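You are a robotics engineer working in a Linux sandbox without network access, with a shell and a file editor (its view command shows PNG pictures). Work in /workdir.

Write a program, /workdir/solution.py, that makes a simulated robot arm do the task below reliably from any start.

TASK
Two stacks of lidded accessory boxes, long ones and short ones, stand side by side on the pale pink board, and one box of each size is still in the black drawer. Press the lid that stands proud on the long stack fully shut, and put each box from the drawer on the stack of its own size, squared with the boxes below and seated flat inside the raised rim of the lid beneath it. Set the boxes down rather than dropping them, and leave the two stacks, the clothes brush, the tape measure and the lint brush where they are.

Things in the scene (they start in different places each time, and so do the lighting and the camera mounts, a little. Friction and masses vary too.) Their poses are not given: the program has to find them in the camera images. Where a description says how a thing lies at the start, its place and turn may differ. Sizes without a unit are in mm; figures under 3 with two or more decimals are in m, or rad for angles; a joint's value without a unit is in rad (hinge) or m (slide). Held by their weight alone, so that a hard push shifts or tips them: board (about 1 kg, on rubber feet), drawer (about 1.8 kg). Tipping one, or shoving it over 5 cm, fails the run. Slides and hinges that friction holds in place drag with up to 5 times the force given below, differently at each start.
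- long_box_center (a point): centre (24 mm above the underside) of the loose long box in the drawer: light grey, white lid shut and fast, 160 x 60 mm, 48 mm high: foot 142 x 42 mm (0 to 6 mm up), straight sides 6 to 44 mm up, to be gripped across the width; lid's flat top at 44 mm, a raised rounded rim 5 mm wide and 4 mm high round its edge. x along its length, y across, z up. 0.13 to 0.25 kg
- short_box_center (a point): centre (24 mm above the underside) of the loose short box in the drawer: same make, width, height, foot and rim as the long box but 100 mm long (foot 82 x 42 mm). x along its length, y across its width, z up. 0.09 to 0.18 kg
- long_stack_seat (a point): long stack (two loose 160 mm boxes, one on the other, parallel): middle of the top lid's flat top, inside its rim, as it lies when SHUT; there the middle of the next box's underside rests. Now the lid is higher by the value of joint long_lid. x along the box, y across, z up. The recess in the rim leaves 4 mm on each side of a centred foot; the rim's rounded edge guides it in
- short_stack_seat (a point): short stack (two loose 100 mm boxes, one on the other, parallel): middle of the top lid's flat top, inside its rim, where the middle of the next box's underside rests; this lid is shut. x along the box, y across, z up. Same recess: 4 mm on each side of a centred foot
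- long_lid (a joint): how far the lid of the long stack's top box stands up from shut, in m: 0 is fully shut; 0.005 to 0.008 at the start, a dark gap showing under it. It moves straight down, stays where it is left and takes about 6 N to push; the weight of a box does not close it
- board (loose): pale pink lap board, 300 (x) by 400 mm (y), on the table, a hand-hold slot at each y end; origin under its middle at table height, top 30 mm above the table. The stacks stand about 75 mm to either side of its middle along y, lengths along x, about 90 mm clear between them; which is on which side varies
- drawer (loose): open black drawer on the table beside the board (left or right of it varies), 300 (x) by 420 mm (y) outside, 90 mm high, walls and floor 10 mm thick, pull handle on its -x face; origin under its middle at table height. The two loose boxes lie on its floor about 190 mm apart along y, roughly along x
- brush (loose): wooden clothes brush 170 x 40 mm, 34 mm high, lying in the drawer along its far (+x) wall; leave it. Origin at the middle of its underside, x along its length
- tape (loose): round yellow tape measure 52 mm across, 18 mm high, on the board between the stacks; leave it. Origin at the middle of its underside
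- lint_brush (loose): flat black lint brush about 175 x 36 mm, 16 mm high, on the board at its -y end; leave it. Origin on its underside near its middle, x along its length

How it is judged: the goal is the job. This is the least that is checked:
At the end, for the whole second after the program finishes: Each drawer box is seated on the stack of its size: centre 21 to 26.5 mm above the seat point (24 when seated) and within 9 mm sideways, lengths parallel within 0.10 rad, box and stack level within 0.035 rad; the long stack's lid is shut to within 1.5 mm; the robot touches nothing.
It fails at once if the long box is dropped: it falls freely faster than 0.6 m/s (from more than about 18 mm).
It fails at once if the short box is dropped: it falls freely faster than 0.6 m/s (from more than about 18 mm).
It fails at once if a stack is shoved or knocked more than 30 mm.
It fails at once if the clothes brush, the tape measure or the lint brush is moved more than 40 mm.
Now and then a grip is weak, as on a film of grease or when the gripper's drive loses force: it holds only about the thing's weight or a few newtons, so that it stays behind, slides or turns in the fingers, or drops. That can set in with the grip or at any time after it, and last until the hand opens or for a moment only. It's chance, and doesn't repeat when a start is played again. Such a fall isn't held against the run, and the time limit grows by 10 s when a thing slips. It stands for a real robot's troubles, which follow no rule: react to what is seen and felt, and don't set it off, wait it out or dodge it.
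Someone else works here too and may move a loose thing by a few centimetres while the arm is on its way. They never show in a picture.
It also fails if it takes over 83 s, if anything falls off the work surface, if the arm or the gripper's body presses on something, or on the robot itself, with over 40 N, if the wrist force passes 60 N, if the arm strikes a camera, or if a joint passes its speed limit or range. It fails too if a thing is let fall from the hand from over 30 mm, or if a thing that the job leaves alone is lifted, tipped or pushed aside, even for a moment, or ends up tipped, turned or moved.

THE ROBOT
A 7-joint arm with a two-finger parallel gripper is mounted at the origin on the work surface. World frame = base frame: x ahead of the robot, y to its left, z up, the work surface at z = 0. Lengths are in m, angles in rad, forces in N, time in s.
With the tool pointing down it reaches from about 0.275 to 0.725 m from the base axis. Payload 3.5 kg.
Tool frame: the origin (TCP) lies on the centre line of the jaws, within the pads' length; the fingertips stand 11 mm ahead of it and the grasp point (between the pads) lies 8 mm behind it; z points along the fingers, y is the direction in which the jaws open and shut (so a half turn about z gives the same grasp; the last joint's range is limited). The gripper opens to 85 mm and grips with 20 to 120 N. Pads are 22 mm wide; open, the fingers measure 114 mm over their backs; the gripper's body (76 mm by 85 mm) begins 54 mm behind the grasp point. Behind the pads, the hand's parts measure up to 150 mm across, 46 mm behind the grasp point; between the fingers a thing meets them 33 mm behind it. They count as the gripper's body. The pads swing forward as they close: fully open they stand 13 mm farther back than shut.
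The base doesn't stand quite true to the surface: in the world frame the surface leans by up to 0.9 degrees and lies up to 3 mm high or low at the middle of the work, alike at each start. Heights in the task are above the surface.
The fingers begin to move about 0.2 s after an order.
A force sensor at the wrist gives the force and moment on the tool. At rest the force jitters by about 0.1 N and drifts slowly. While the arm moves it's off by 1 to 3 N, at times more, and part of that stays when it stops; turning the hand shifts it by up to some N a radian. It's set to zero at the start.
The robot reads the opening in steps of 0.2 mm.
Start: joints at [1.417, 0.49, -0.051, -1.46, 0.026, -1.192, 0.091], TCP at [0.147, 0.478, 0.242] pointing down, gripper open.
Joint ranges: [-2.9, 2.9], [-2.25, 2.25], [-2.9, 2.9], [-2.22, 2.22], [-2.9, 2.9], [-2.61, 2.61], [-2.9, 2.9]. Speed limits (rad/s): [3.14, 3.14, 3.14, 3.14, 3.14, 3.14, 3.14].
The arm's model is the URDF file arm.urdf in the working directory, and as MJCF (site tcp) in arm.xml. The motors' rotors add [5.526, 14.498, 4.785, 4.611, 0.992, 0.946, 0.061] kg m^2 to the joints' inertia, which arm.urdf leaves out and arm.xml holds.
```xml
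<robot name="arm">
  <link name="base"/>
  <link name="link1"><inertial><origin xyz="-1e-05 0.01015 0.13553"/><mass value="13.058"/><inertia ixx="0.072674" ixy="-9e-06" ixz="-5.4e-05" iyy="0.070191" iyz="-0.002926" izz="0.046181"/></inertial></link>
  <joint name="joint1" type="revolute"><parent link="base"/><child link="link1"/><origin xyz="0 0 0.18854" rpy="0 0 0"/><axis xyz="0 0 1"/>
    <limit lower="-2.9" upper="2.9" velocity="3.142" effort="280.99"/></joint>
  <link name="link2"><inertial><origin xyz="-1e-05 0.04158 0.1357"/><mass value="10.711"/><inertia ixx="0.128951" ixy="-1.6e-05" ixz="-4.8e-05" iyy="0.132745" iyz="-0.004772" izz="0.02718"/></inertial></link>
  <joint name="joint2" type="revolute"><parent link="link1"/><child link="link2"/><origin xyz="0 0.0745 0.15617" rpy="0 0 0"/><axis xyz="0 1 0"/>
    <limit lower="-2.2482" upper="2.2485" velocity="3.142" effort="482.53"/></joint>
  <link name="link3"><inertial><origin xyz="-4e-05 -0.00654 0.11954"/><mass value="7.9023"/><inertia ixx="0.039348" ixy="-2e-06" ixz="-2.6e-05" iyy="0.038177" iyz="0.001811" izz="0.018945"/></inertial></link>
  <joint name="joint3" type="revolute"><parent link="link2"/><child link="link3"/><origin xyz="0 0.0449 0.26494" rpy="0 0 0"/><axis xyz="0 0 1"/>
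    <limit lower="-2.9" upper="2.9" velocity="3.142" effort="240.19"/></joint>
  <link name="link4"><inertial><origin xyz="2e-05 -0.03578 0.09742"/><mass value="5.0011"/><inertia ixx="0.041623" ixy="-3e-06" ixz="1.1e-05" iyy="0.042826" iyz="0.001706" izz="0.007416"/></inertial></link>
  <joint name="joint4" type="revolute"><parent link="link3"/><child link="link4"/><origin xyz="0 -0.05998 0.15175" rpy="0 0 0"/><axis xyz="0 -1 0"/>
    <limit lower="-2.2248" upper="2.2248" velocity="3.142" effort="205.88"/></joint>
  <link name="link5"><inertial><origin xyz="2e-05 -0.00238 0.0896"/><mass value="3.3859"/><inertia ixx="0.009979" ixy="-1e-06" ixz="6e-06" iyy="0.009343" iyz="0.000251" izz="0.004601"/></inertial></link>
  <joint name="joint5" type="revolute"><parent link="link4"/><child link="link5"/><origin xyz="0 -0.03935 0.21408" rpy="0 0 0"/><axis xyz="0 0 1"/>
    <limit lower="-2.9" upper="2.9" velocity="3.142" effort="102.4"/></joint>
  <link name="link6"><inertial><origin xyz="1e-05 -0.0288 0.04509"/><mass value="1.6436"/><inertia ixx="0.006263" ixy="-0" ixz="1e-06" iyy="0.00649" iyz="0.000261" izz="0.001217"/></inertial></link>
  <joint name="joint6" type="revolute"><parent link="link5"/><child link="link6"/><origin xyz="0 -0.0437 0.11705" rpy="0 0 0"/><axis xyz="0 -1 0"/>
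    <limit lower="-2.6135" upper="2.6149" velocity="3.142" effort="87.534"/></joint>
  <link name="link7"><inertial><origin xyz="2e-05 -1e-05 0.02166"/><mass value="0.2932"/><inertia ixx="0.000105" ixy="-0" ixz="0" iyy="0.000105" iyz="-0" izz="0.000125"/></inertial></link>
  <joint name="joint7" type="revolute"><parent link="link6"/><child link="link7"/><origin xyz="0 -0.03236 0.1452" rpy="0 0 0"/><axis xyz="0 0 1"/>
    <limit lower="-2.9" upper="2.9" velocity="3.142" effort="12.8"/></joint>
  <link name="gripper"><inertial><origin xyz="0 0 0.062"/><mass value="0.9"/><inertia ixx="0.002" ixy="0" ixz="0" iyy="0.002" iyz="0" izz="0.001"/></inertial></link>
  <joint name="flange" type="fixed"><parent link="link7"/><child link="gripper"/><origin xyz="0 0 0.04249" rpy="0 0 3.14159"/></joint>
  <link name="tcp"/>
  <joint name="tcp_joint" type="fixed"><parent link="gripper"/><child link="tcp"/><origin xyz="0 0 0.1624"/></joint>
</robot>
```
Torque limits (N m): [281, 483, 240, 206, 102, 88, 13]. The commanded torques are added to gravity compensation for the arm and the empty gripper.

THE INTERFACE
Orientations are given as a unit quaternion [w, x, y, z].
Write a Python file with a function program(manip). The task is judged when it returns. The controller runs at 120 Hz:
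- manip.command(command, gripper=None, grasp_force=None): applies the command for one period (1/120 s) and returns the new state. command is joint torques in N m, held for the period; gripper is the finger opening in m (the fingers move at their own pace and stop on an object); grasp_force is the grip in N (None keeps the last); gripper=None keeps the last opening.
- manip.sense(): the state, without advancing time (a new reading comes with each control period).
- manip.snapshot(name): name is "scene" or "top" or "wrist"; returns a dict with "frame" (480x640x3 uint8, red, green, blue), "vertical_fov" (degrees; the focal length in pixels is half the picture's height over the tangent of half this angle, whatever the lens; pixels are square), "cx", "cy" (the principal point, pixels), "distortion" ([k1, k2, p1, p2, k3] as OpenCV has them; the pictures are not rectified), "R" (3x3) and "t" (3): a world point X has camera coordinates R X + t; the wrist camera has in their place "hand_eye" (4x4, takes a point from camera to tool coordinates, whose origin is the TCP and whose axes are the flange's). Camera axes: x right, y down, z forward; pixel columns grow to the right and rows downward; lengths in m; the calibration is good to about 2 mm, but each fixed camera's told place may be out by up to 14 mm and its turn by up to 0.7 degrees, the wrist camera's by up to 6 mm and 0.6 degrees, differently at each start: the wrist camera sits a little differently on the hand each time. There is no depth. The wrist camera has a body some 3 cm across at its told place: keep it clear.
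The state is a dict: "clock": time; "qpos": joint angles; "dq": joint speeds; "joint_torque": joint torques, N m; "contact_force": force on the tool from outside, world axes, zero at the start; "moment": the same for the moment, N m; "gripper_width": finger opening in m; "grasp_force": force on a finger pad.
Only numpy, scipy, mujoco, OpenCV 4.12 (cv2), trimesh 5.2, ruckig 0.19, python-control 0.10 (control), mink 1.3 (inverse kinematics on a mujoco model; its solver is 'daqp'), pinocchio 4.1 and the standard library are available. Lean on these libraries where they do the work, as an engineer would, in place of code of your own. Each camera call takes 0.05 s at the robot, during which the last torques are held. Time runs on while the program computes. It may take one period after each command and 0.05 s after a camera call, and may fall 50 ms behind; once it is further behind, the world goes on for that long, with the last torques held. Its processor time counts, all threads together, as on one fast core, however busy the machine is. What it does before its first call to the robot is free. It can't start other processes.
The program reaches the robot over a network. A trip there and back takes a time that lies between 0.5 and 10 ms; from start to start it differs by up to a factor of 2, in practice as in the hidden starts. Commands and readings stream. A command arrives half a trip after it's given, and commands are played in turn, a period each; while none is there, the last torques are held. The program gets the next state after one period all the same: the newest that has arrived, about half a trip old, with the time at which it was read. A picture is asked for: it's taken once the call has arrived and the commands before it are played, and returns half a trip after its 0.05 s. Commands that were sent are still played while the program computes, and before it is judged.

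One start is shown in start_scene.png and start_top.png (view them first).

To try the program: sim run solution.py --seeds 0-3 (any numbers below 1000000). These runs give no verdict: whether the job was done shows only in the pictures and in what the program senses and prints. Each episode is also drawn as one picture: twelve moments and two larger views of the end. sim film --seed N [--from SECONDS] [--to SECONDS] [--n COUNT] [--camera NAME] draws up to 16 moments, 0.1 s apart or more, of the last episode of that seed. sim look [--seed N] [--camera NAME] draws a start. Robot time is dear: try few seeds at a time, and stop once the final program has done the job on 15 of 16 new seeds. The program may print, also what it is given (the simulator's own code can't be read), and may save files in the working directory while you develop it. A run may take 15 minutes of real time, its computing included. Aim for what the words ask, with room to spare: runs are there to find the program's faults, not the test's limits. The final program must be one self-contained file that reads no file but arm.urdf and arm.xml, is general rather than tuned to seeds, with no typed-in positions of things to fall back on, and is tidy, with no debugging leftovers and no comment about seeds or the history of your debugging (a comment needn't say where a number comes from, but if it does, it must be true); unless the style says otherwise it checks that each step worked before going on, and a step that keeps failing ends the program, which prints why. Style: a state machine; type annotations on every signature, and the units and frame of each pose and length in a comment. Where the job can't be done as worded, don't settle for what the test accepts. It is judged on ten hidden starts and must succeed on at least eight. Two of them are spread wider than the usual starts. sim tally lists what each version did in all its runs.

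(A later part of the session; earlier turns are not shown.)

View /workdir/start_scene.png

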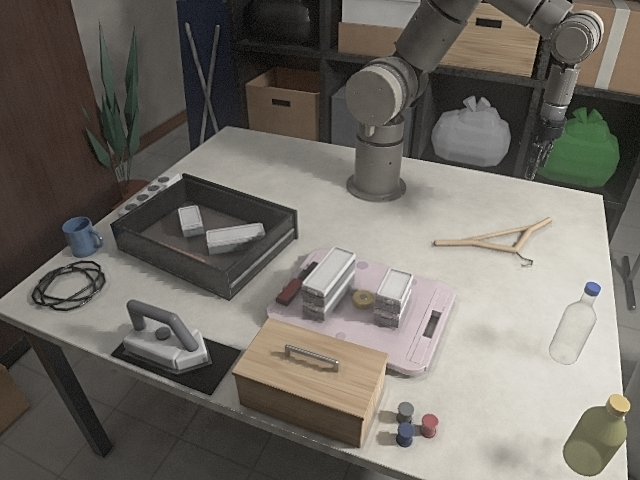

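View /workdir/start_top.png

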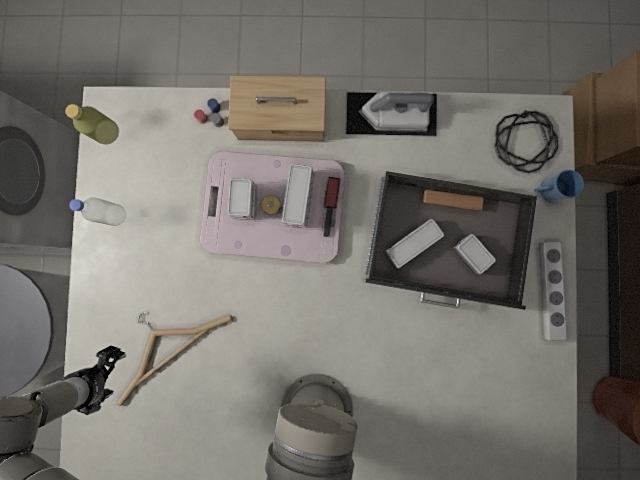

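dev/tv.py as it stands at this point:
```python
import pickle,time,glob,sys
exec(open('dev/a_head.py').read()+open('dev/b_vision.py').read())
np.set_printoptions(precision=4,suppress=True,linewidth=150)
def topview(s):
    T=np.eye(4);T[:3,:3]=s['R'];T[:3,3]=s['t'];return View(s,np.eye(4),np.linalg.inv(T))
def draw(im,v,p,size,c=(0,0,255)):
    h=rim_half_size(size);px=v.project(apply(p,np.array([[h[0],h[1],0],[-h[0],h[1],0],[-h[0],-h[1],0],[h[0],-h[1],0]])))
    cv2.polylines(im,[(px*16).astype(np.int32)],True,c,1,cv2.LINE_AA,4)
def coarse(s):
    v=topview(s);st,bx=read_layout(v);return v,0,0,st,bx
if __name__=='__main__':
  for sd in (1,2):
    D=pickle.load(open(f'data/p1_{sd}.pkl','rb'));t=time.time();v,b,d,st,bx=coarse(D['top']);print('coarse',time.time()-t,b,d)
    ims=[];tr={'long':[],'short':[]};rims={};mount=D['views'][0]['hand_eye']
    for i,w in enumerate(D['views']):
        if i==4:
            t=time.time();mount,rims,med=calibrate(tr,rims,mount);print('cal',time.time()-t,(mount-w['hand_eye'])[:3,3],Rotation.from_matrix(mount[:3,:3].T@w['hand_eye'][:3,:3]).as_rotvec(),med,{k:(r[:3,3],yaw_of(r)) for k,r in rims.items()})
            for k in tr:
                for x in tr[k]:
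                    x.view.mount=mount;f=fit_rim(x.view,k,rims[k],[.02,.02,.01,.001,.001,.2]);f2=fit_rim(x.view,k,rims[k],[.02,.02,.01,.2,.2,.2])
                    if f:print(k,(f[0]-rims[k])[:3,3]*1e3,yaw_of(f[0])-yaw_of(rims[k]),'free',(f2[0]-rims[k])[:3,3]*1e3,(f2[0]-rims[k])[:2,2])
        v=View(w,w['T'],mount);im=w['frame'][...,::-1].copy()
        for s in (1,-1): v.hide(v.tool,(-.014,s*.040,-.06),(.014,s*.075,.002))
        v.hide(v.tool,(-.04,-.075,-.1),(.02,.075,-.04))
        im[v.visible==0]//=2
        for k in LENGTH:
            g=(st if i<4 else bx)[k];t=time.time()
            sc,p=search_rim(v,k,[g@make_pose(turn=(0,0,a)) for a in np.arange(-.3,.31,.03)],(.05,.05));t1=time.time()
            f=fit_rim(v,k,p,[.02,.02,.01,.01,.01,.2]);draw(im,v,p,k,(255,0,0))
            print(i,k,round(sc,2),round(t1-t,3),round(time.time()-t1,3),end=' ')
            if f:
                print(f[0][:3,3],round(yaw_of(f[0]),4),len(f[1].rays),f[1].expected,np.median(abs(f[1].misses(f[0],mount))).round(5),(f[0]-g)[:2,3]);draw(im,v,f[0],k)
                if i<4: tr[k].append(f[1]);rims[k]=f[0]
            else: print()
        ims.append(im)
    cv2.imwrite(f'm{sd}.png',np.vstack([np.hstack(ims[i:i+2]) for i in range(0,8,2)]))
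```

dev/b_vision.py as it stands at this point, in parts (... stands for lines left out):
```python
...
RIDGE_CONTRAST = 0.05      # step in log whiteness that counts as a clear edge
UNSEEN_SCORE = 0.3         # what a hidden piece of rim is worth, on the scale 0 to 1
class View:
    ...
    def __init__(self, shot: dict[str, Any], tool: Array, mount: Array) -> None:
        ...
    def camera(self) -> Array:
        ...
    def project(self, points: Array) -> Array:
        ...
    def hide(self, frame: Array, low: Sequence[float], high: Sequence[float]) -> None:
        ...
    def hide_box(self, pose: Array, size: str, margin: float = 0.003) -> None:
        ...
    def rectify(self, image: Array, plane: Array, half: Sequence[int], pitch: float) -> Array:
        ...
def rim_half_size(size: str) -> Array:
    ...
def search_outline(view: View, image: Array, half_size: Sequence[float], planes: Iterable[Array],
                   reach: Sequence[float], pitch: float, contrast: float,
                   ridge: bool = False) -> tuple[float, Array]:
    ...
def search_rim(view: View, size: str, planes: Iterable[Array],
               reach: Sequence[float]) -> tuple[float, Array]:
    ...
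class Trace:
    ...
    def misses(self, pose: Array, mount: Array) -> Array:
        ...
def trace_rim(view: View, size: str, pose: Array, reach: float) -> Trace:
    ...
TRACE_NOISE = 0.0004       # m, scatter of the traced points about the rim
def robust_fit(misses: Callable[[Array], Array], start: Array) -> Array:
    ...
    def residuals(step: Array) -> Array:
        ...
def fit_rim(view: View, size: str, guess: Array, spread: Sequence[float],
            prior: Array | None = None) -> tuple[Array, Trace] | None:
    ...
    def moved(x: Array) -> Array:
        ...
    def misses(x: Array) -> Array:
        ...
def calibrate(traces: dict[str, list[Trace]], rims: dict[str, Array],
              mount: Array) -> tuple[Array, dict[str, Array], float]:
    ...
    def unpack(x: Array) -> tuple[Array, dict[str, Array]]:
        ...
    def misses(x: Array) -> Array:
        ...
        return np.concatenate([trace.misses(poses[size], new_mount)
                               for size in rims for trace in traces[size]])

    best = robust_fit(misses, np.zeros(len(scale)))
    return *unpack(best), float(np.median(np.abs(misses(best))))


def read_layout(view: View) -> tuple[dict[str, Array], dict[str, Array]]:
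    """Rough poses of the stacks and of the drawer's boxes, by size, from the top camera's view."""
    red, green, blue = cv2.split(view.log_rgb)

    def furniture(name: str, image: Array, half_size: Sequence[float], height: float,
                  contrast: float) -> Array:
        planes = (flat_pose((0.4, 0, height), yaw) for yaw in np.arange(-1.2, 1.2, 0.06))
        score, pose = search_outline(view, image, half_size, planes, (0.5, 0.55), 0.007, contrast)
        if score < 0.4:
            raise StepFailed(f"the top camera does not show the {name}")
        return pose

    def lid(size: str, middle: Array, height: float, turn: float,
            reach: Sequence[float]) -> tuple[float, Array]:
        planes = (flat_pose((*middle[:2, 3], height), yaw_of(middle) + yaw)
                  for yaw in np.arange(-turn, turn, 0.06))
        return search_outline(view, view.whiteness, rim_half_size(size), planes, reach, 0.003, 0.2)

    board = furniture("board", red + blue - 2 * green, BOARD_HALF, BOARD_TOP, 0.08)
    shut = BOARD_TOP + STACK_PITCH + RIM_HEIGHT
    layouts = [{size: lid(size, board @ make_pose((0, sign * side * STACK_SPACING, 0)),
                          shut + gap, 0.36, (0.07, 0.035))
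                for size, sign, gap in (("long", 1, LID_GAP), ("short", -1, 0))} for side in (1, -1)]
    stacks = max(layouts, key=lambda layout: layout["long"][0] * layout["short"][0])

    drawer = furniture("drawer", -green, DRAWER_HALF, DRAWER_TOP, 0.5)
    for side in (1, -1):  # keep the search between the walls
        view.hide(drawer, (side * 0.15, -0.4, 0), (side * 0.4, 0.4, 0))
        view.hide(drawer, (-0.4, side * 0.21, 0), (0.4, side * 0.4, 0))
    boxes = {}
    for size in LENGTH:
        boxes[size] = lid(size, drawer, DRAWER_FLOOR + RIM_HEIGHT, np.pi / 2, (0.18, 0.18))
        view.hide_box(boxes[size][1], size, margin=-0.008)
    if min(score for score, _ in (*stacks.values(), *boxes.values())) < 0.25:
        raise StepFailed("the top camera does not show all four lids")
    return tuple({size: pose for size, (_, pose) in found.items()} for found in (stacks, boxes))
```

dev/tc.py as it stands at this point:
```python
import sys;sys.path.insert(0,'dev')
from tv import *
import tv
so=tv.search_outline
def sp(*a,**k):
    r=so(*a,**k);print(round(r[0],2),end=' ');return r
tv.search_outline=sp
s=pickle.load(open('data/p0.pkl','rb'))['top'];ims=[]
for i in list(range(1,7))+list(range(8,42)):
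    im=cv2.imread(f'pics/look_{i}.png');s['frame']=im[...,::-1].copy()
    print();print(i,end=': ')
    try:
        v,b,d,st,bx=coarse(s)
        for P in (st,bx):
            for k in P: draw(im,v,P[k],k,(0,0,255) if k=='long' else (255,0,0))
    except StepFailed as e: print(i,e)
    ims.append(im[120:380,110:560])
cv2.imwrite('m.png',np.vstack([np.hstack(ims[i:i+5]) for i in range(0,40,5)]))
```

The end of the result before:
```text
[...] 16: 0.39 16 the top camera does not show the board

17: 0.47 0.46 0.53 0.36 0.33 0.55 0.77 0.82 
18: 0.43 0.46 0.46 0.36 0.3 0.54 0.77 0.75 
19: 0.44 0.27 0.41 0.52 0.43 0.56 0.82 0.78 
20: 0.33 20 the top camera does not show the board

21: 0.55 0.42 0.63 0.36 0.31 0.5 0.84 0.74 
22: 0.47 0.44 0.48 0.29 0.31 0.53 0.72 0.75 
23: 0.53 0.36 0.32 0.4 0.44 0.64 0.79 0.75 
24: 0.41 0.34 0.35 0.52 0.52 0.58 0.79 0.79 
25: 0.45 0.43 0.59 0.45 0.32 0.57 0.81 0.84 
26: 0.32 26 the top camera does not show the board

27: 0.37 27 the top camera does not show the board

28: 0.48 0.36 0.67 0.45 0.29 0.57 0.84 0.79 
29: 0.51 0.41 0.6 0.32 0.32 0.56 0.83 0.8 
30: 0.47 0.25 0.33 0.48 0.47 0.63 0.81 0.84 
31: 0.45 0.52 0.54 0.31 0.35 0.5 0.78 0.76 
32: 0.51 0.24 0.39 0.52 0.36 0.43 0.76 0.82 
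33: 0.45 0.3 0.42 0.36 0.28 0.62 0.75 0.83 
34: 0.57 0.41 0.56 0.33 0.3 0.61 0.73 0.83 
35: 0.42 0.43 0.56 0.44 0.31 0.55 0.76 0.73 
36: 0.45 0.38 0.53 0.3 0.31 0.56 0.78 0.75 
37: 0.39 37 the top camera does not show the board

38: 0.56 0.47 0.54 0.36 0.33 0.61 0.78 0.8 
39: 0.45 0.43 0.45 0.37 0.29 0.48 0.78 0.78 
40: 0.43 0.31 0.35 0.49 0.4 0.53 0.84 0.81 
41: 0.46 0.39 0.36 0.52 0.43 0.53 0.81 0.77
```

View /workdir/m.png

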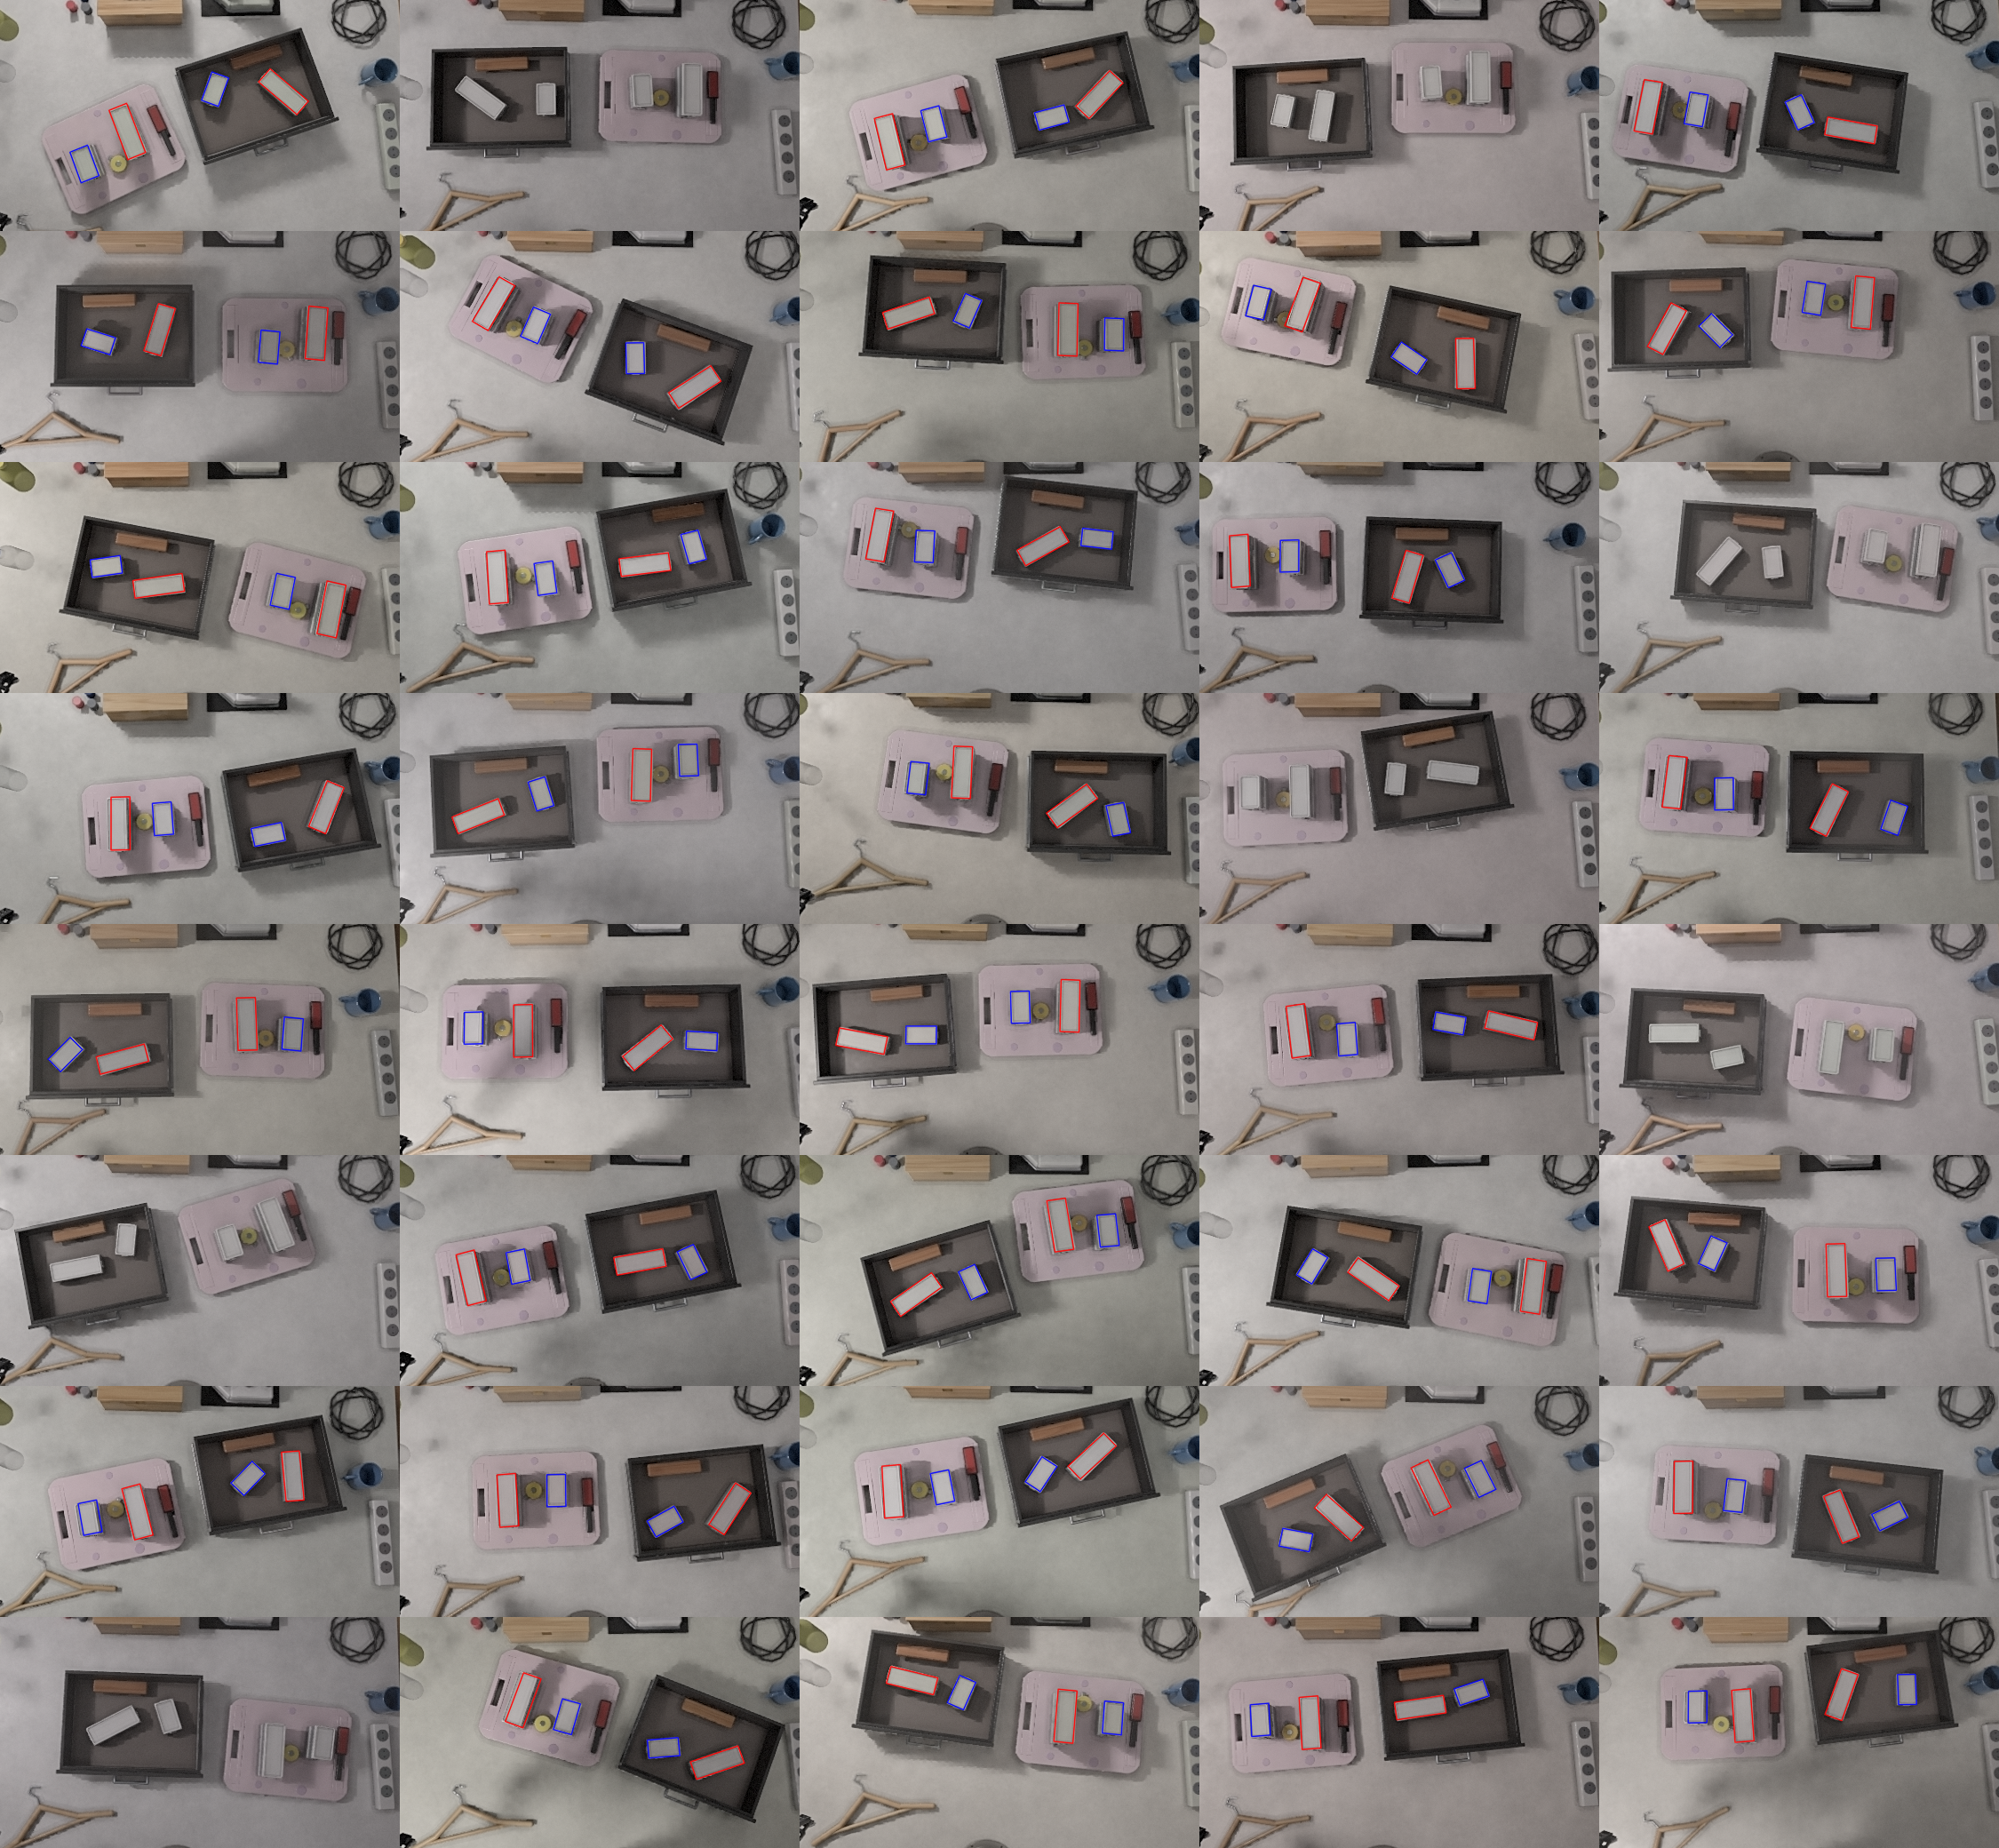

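```bash
cd /workdir; python3 - <<'E'
s=open('dev/b_vision.py').read()
a=s.index('def read_layout')
s=s[:a]+'''def find_furniture(view: View, image: Array, half_size: Sequence[float],
                   height: float) -> tuple[float, Array]:
    """Where a rectangle of `half_size` (m) at `height` (m) stands out most; by how much, and pose."""
    pitch, half = 0.006, np.array([130, 130])  # m a cell; cells that span the arm's reach
    inner = np.round(2 * np.array(half_size) / pitch).astype(int) | 1
    outer = inner + 10
    best = (-np.inf, np.eye(4))
    for yaw in np.arange(-np.pi / 2, np.pi / 2, 0.05):
        plane = flat_pose((0.4, 0, height), yaw)
        level = view.rectify(image, plane, half, pitch)
        inside, around = (cv2.boxFilter(level, -1, tuple(map(int, cells)), normalize=False,
                                        borderType=cv2.BORDER_CONSTANT) for cells in (inner, outer))
        _, peak, _, cell = cv2.minMaxLoc(
            inside / inner.prod() - (around - inside) / (outer.prod() - inner.prod()))
        if peak > best[0]:
            best = (peak, plane @ make_pose((*(cell - half) * pitch, 0)))
    return best


def read_layout(view: View) -> tuple[Array, Array, dict[str, Array]]:
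    """Rough poses of the board's top, the drawer's top and the boxes in it, from the top camera."""
    red, green, blue = cv2.split(view.log_rgb)
    table = np.percentile(green, 70)
    light = green > table - 0.45
    magenta = cv2.blur(red + blue - 2 * green, (3, 3))
    pink = np.clip((magenta - np.median(magenta[light])) / 0.08, 0, 1) * light
    pinkness, board = find_furniture(view, pink, BOARD_HALF, BOARD_TOP)
    darkness, drawer = find_furniture(view, np.clip((table - green) / 0.6, 0, 1), DRAWER_HALF, DRAWER_TOP)
    if min(pinkness, darkness) < 0.25:
        raise StepFailed("the top camera does not show both the board and the drawer")

    (x, y), far = DRAWER_HALF, 0.4
    for side in (1, -1):  # keep the search between the walls
        view.hide(drawer, (side * x, -far, 0), (side * far, far, 0))
        view.hide(drawer, (-far, side * y, 0), (far, side * far, 0))
    boxes = {}
    for size in LENGTH:
        planes = (flat_pose((*drawer[:2, 3], DRAWER_FLOOR + RIM_HEIGHT), yaw)
                  for yaw in np.arange(0, np.pi, 0.06))
        score, boxes[size] = search_outline(view, view.whiteness, rim_half_size(size), planes,
                                            (0.2, 0.2), 0.003, 0.2)
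        if score < 0.45:
            raise StepFailed(f"the top camera does not show the {size} box in the drawer")
        view.hide_box(boxes[size], size, margin=-0.008)
    return board, drawer, boxes


'''
open('dev/b_vision.py','w').write(s)
E
cat > dev/tc.py <<'E'
import sys;sys.path.insert(0,'dev')
from tv import *
import tv
def wrapf(f):
    def g(*a,**k):
        r=f(*a,**k);print(round(r[0],2),end=' ');return r
    return g
tv.search_outline=wrapf(tv.search_outline);tv.find_furniture=wrapf(tv.find_furniture)
s=pickle.load(open('data/p0.pkl','rb'))['top'];ims=[]
for i in list(range(1,7))+list(range(8,42)):
    im=cv2.imread(f'pics/look_{i}.png');s['frame']=im[...,::-1].copy();t=time.time()
    try:
        v=topview(s);b,d,bx=read_layout(v)
        for k in bx: draw(im,v,bx[k],k,(0,0,255) if k=='long' else (255,0,0))
        for p,h in ((b,BOARD_HALF),(d,DRAWER_HALF)): cv2.polylines(im,[v.project(apply(p,np.array([[1,1,0],[1,-1,0],[-1,-1,0],[-1,1,0]])*[*h,0])).astype(np.int32)],True,(0,255,0))
        print(i,round(time.time()-t,2),b[:2,3].round(2),[np.hypot(*x[:2,3]).round(2) for x in bx.values()])
    except StepFailed as e: print(i,e)
    ims.append(im[120:380,110:560])
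cv2.imwrite('m.png',np.vstack([np.hstack(ims[i:i+5]) for i in range(0,40,5)]))
E
export OMP_NUM_THREADS=1;python3 dev/tc.py
```

View /workdir/m.png

View /workdir/m1.png

```text
0.61 0.61 0.81 0.85 1 0.67 [0.37 0.25] [np.float64(0.61), np.float64(0.55)]
0.57 0.49 0.37 2 the top camera does not show the long box in the drawer
0.61 0.51 0.8 0.83 3 0.64 [0.41 0.23] [np.float64(0.62), np.float64(0.49)]
0.49 0.53 0.77 0.74 4 0.64 [ 0.55 -0.21] [np.float64(0.51), np.float64(0.59)]
0.54 0.54 0.83 0.85 5 0.64 [0.46 0.35] [np.float64(0.45), np.float64(0.47)]
0.58 0.6 0.21 6 the top camera does not show the long box in the drawer
0.6 0.54 0.79 0.83 8 0.63 [0.56 0.22] [np.float64(0.46), np.float64(0.45)]
0.64 0.64 0.28 9 the top camera does not show the long box in the drawer
0.65 0.58 0.78 0.85 10 0.61 [0.58 0.33] [np.float64(0.47), np.float64(0.43)]
0.65 0.5 0.73 0.78 11 0.64 [ 0.58 -0.15] [np.float64(0.65), np.float64(0.56)]
0.61 0.62 0.8 0.86 12 0.62 [ 0.39 -0.34] [np.float64(0.45), np.float64(0.57)]
0.67 0.48 0.82 0.79 13 0.62 [0.46 0.21] [np.float64(0.53), np.float64(0.64)]
0.57 0.48 0.2 14 the top camera does not show the long box in the drawer
0.52 0.52 0.82 0.82 15 0.62 [0.52 0.37] [np.float64(0.46), np.float64(0.52)]
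0.61 0.46 0.72 0.76 16 0.52 [ 0.52 -0.34] [np.float64(0.56), np.float64(0.51)]
0.71 0.52 0.49 0.31 17 the top camera does not show the short box in the drawer
0.52 0.48 0.39 18 the top camera does not show the long box in the drawer
0.63 0.5 0.82 0.78 19 0.43 [0.55 0.15] [np.float64(0.53), np.float64(0.58)]
0.4 0.52 0.37 20 the top camera does not show the long box in the drawer
0.62 0.63 0.83 0.75 21 0.42 [0.54 0.27] [np.float64(0.47), np.float64(0.54)]
0.67 0.56 0.4 22 the top camera does not show the long box in the drawer
0.61 0.48 0.37 23 the top camera does not show the long box in the drawer
0.64 0.47 0.3 24 the top camera does not show the long box in the drawer
0.59 0.57 0.81 0.84 25 0.42 [0.48 0.2 ] [np.float64(0.63), np.float64(0.54)]
0.49 0.42 0.77 0.77 26 0.42 [ 0.43 -0.2 ] [np.float64(0.61), np.float64(0.45)]
0.58 0.5 0.36 27 the top camera does not show the long box in the drawer
0.7 0.63 0.83 0.79 28 0.43 [0.44 0.28] [np.float64(0.51), np.float64(0.58)]
0.7 0.51 0.83 0.8 29 0.48 [ 0.59 -0.29] [np.float64(0.45), np.float64(0.43)]
0.55 0.52 0.8 0.84 30 0.62 [ 0.4  -0.35] [np.float64(0.44), np.float64(0.54)]
0.57 0.48 0.36 31 the top camera does not show the long box in the drawer
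0.69 0.5 0.36 32 the top camera does not show the long box in the drawer
0.63 0.54 0.76 0.83 33 0.42 [0.47 0.17] [np.float64(0.61), np.float64(0.46)]
0.65 0.48 0.29 34 the top camera does not show the long box in the drawer
0.68 0.52 0.76 0.73 35 0.43 [ 0.51 -0.2 ] [np.float64(0.44), np.float64(0.45)]
0.59 0.53 0.79 0.75 36 0.43 [0.49 0.24] [np.float64(0.44), np.float64(0.52)]
0.57 0.49 0.37 37 the top camera does not show the long box in the drawer
0.68 0.58 0.25 38 the top camera does not show the long box in the drawer
0.59 0.47 0.79 0.41 39 the top camera does not show the short box in the drawer
0.59 0.65 0.84 0.81 40 0.42 [0.5  0.32] [np.float64(0.54), np.float64(0.64)]
0.67 0.51 0.24 41 the top camera does not show the long box in the drawer
```

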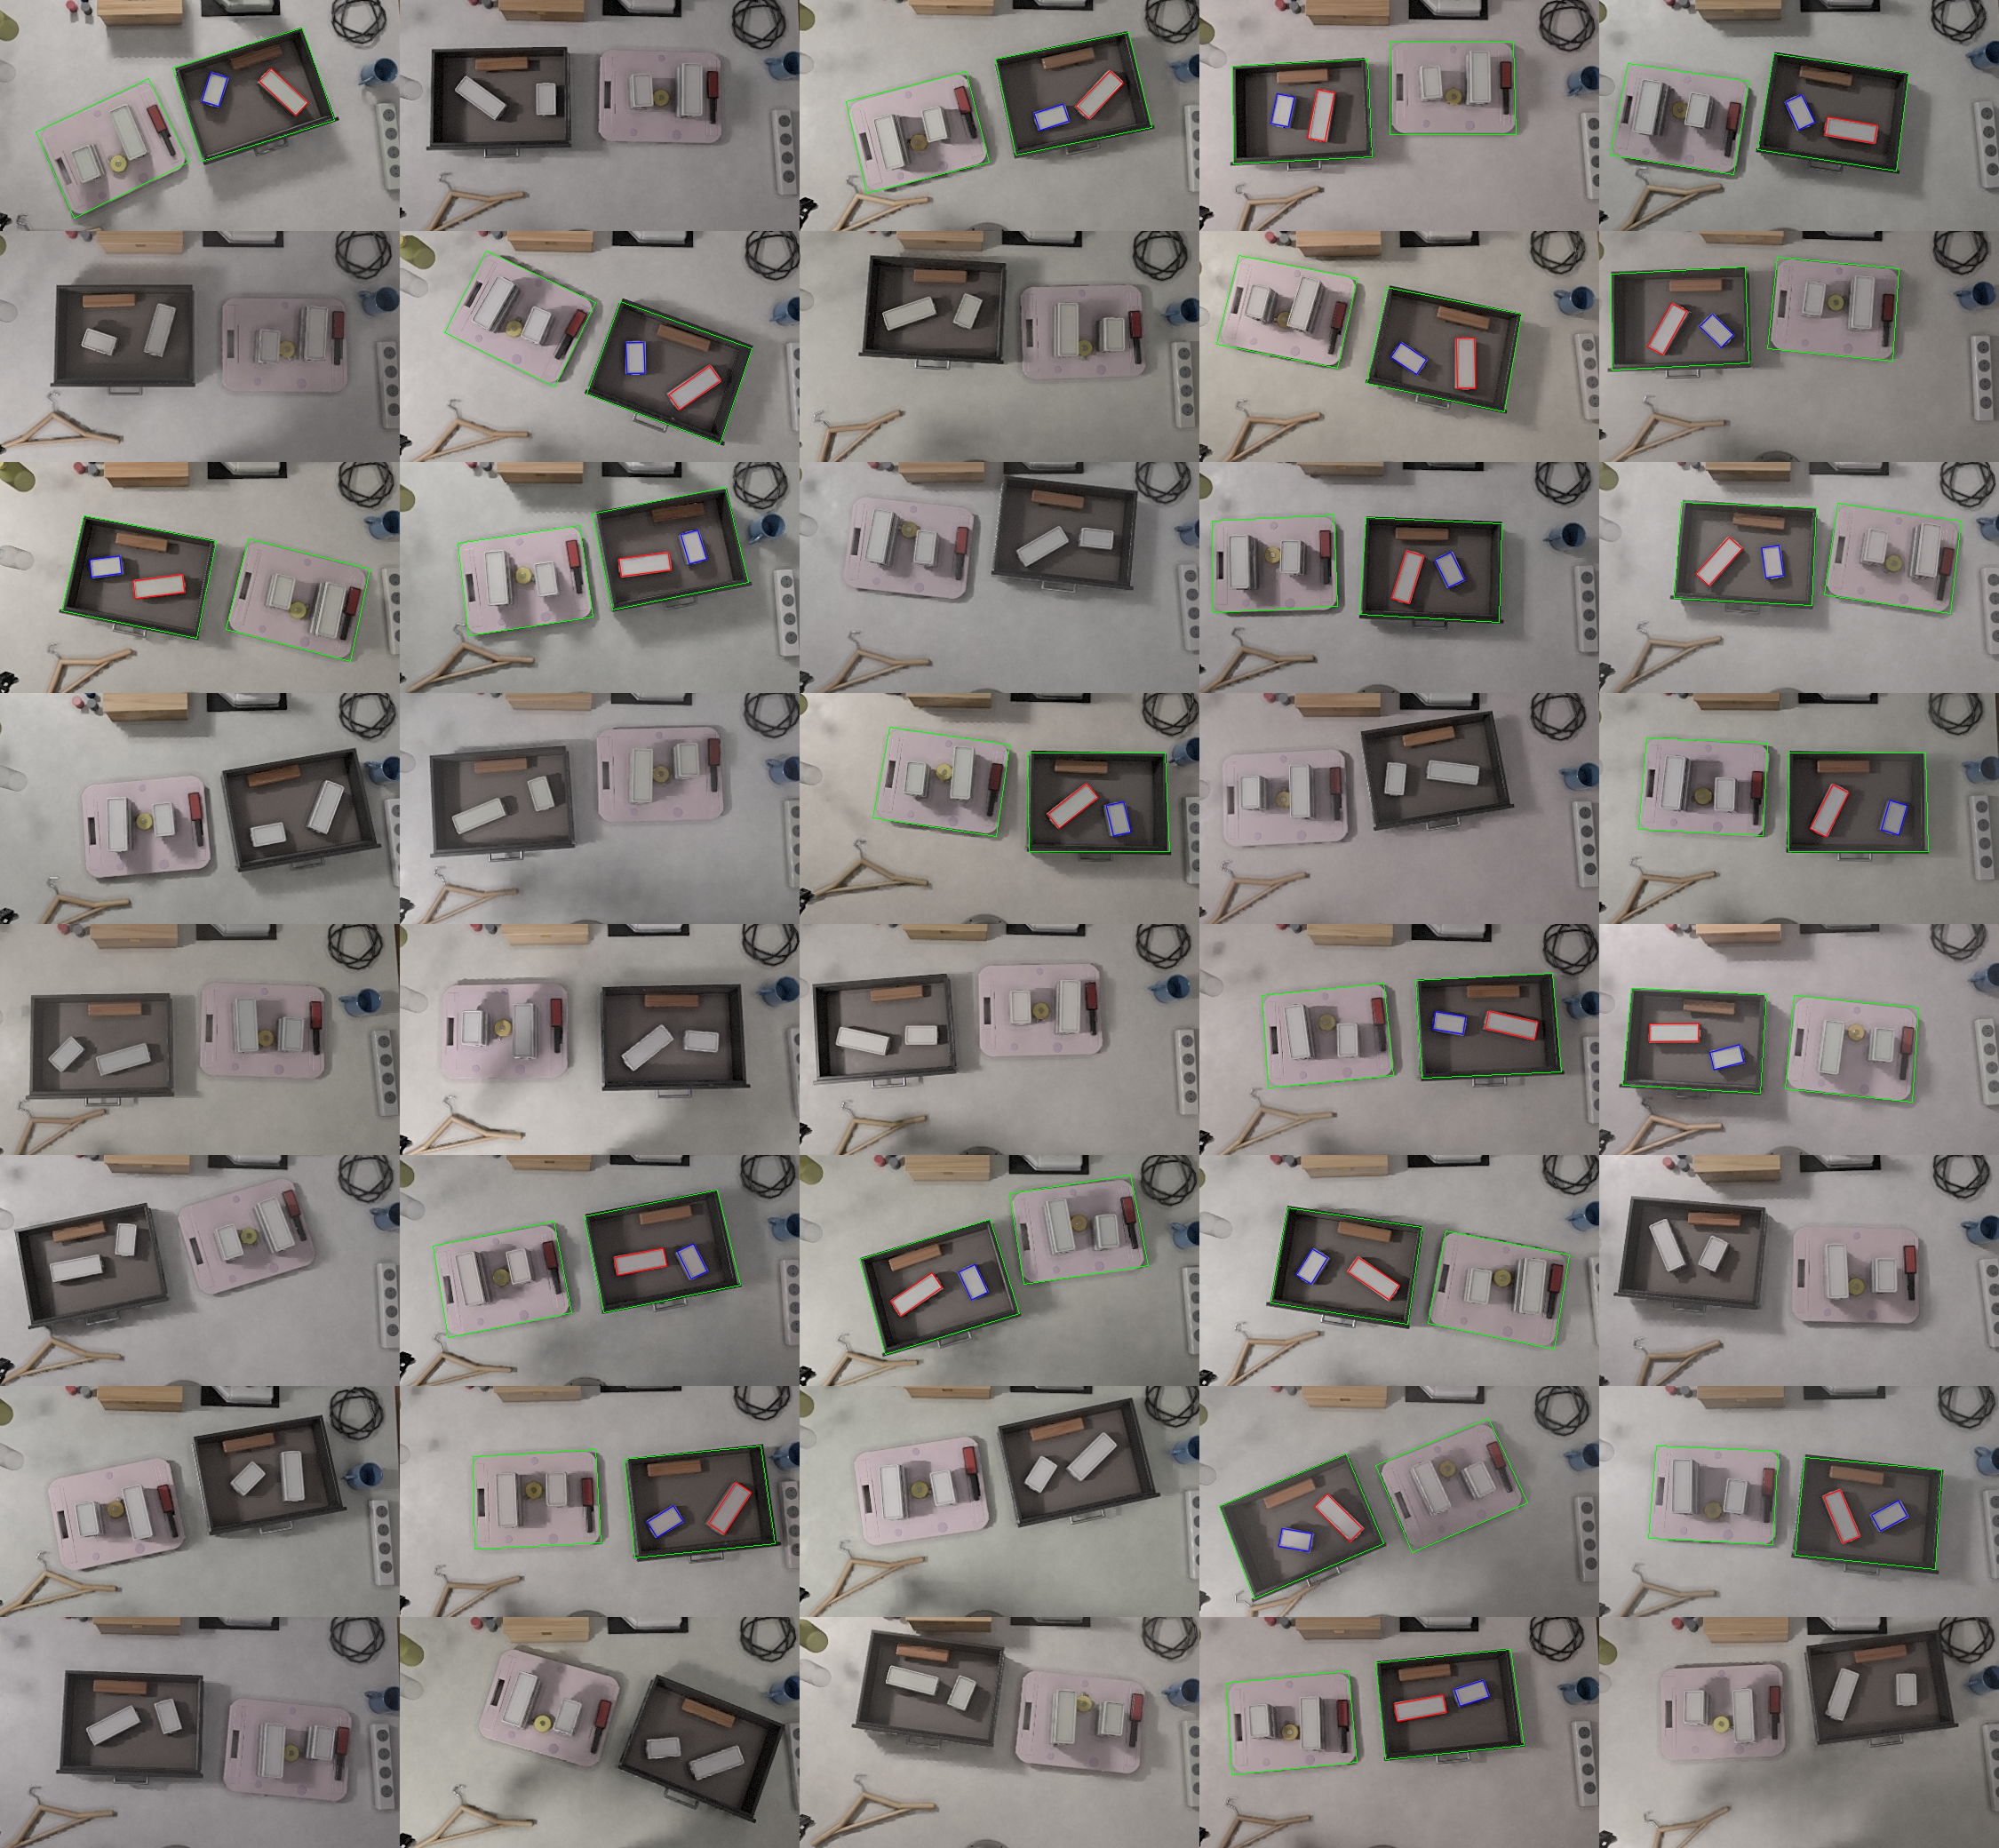

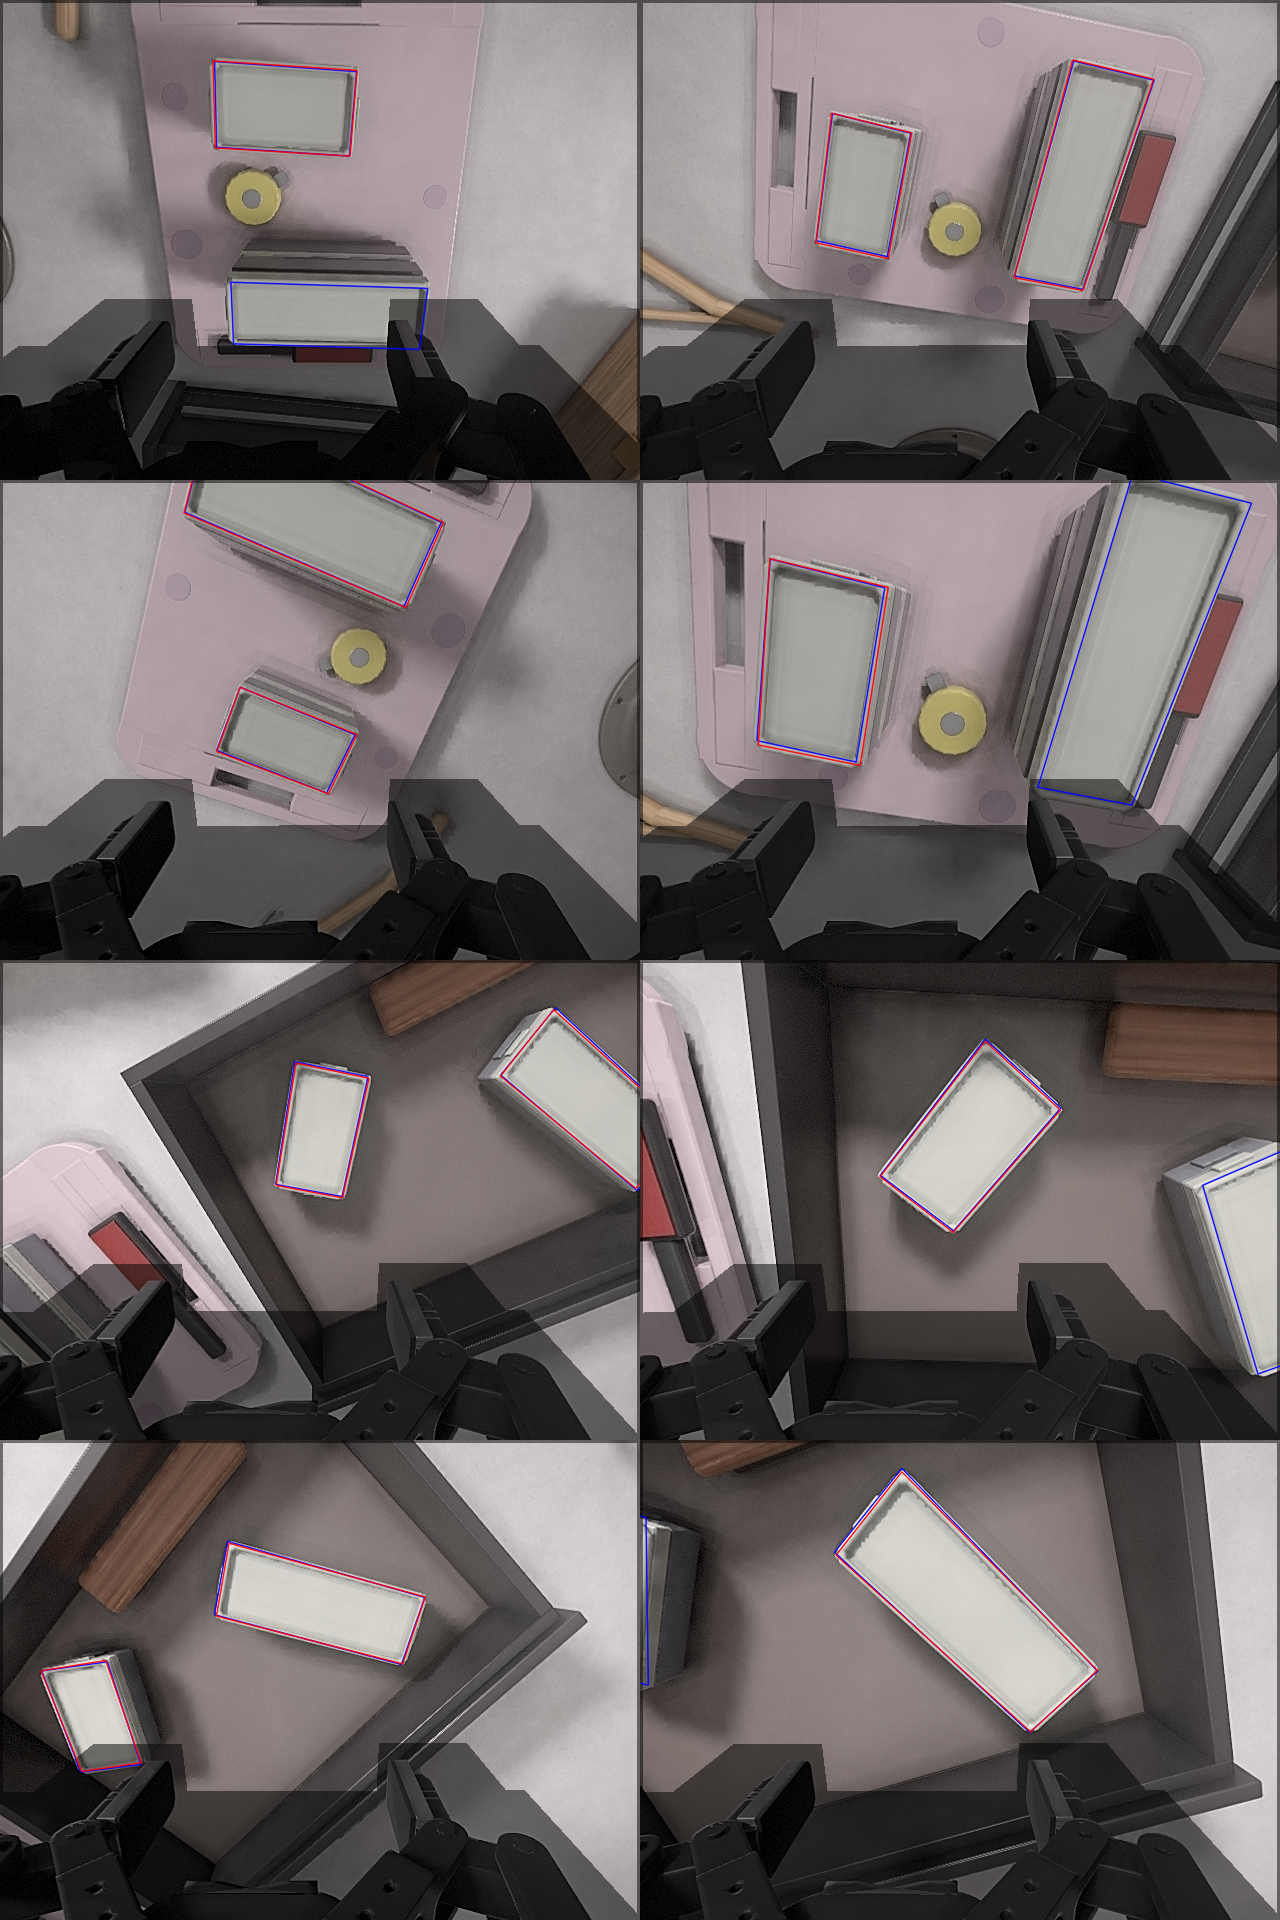

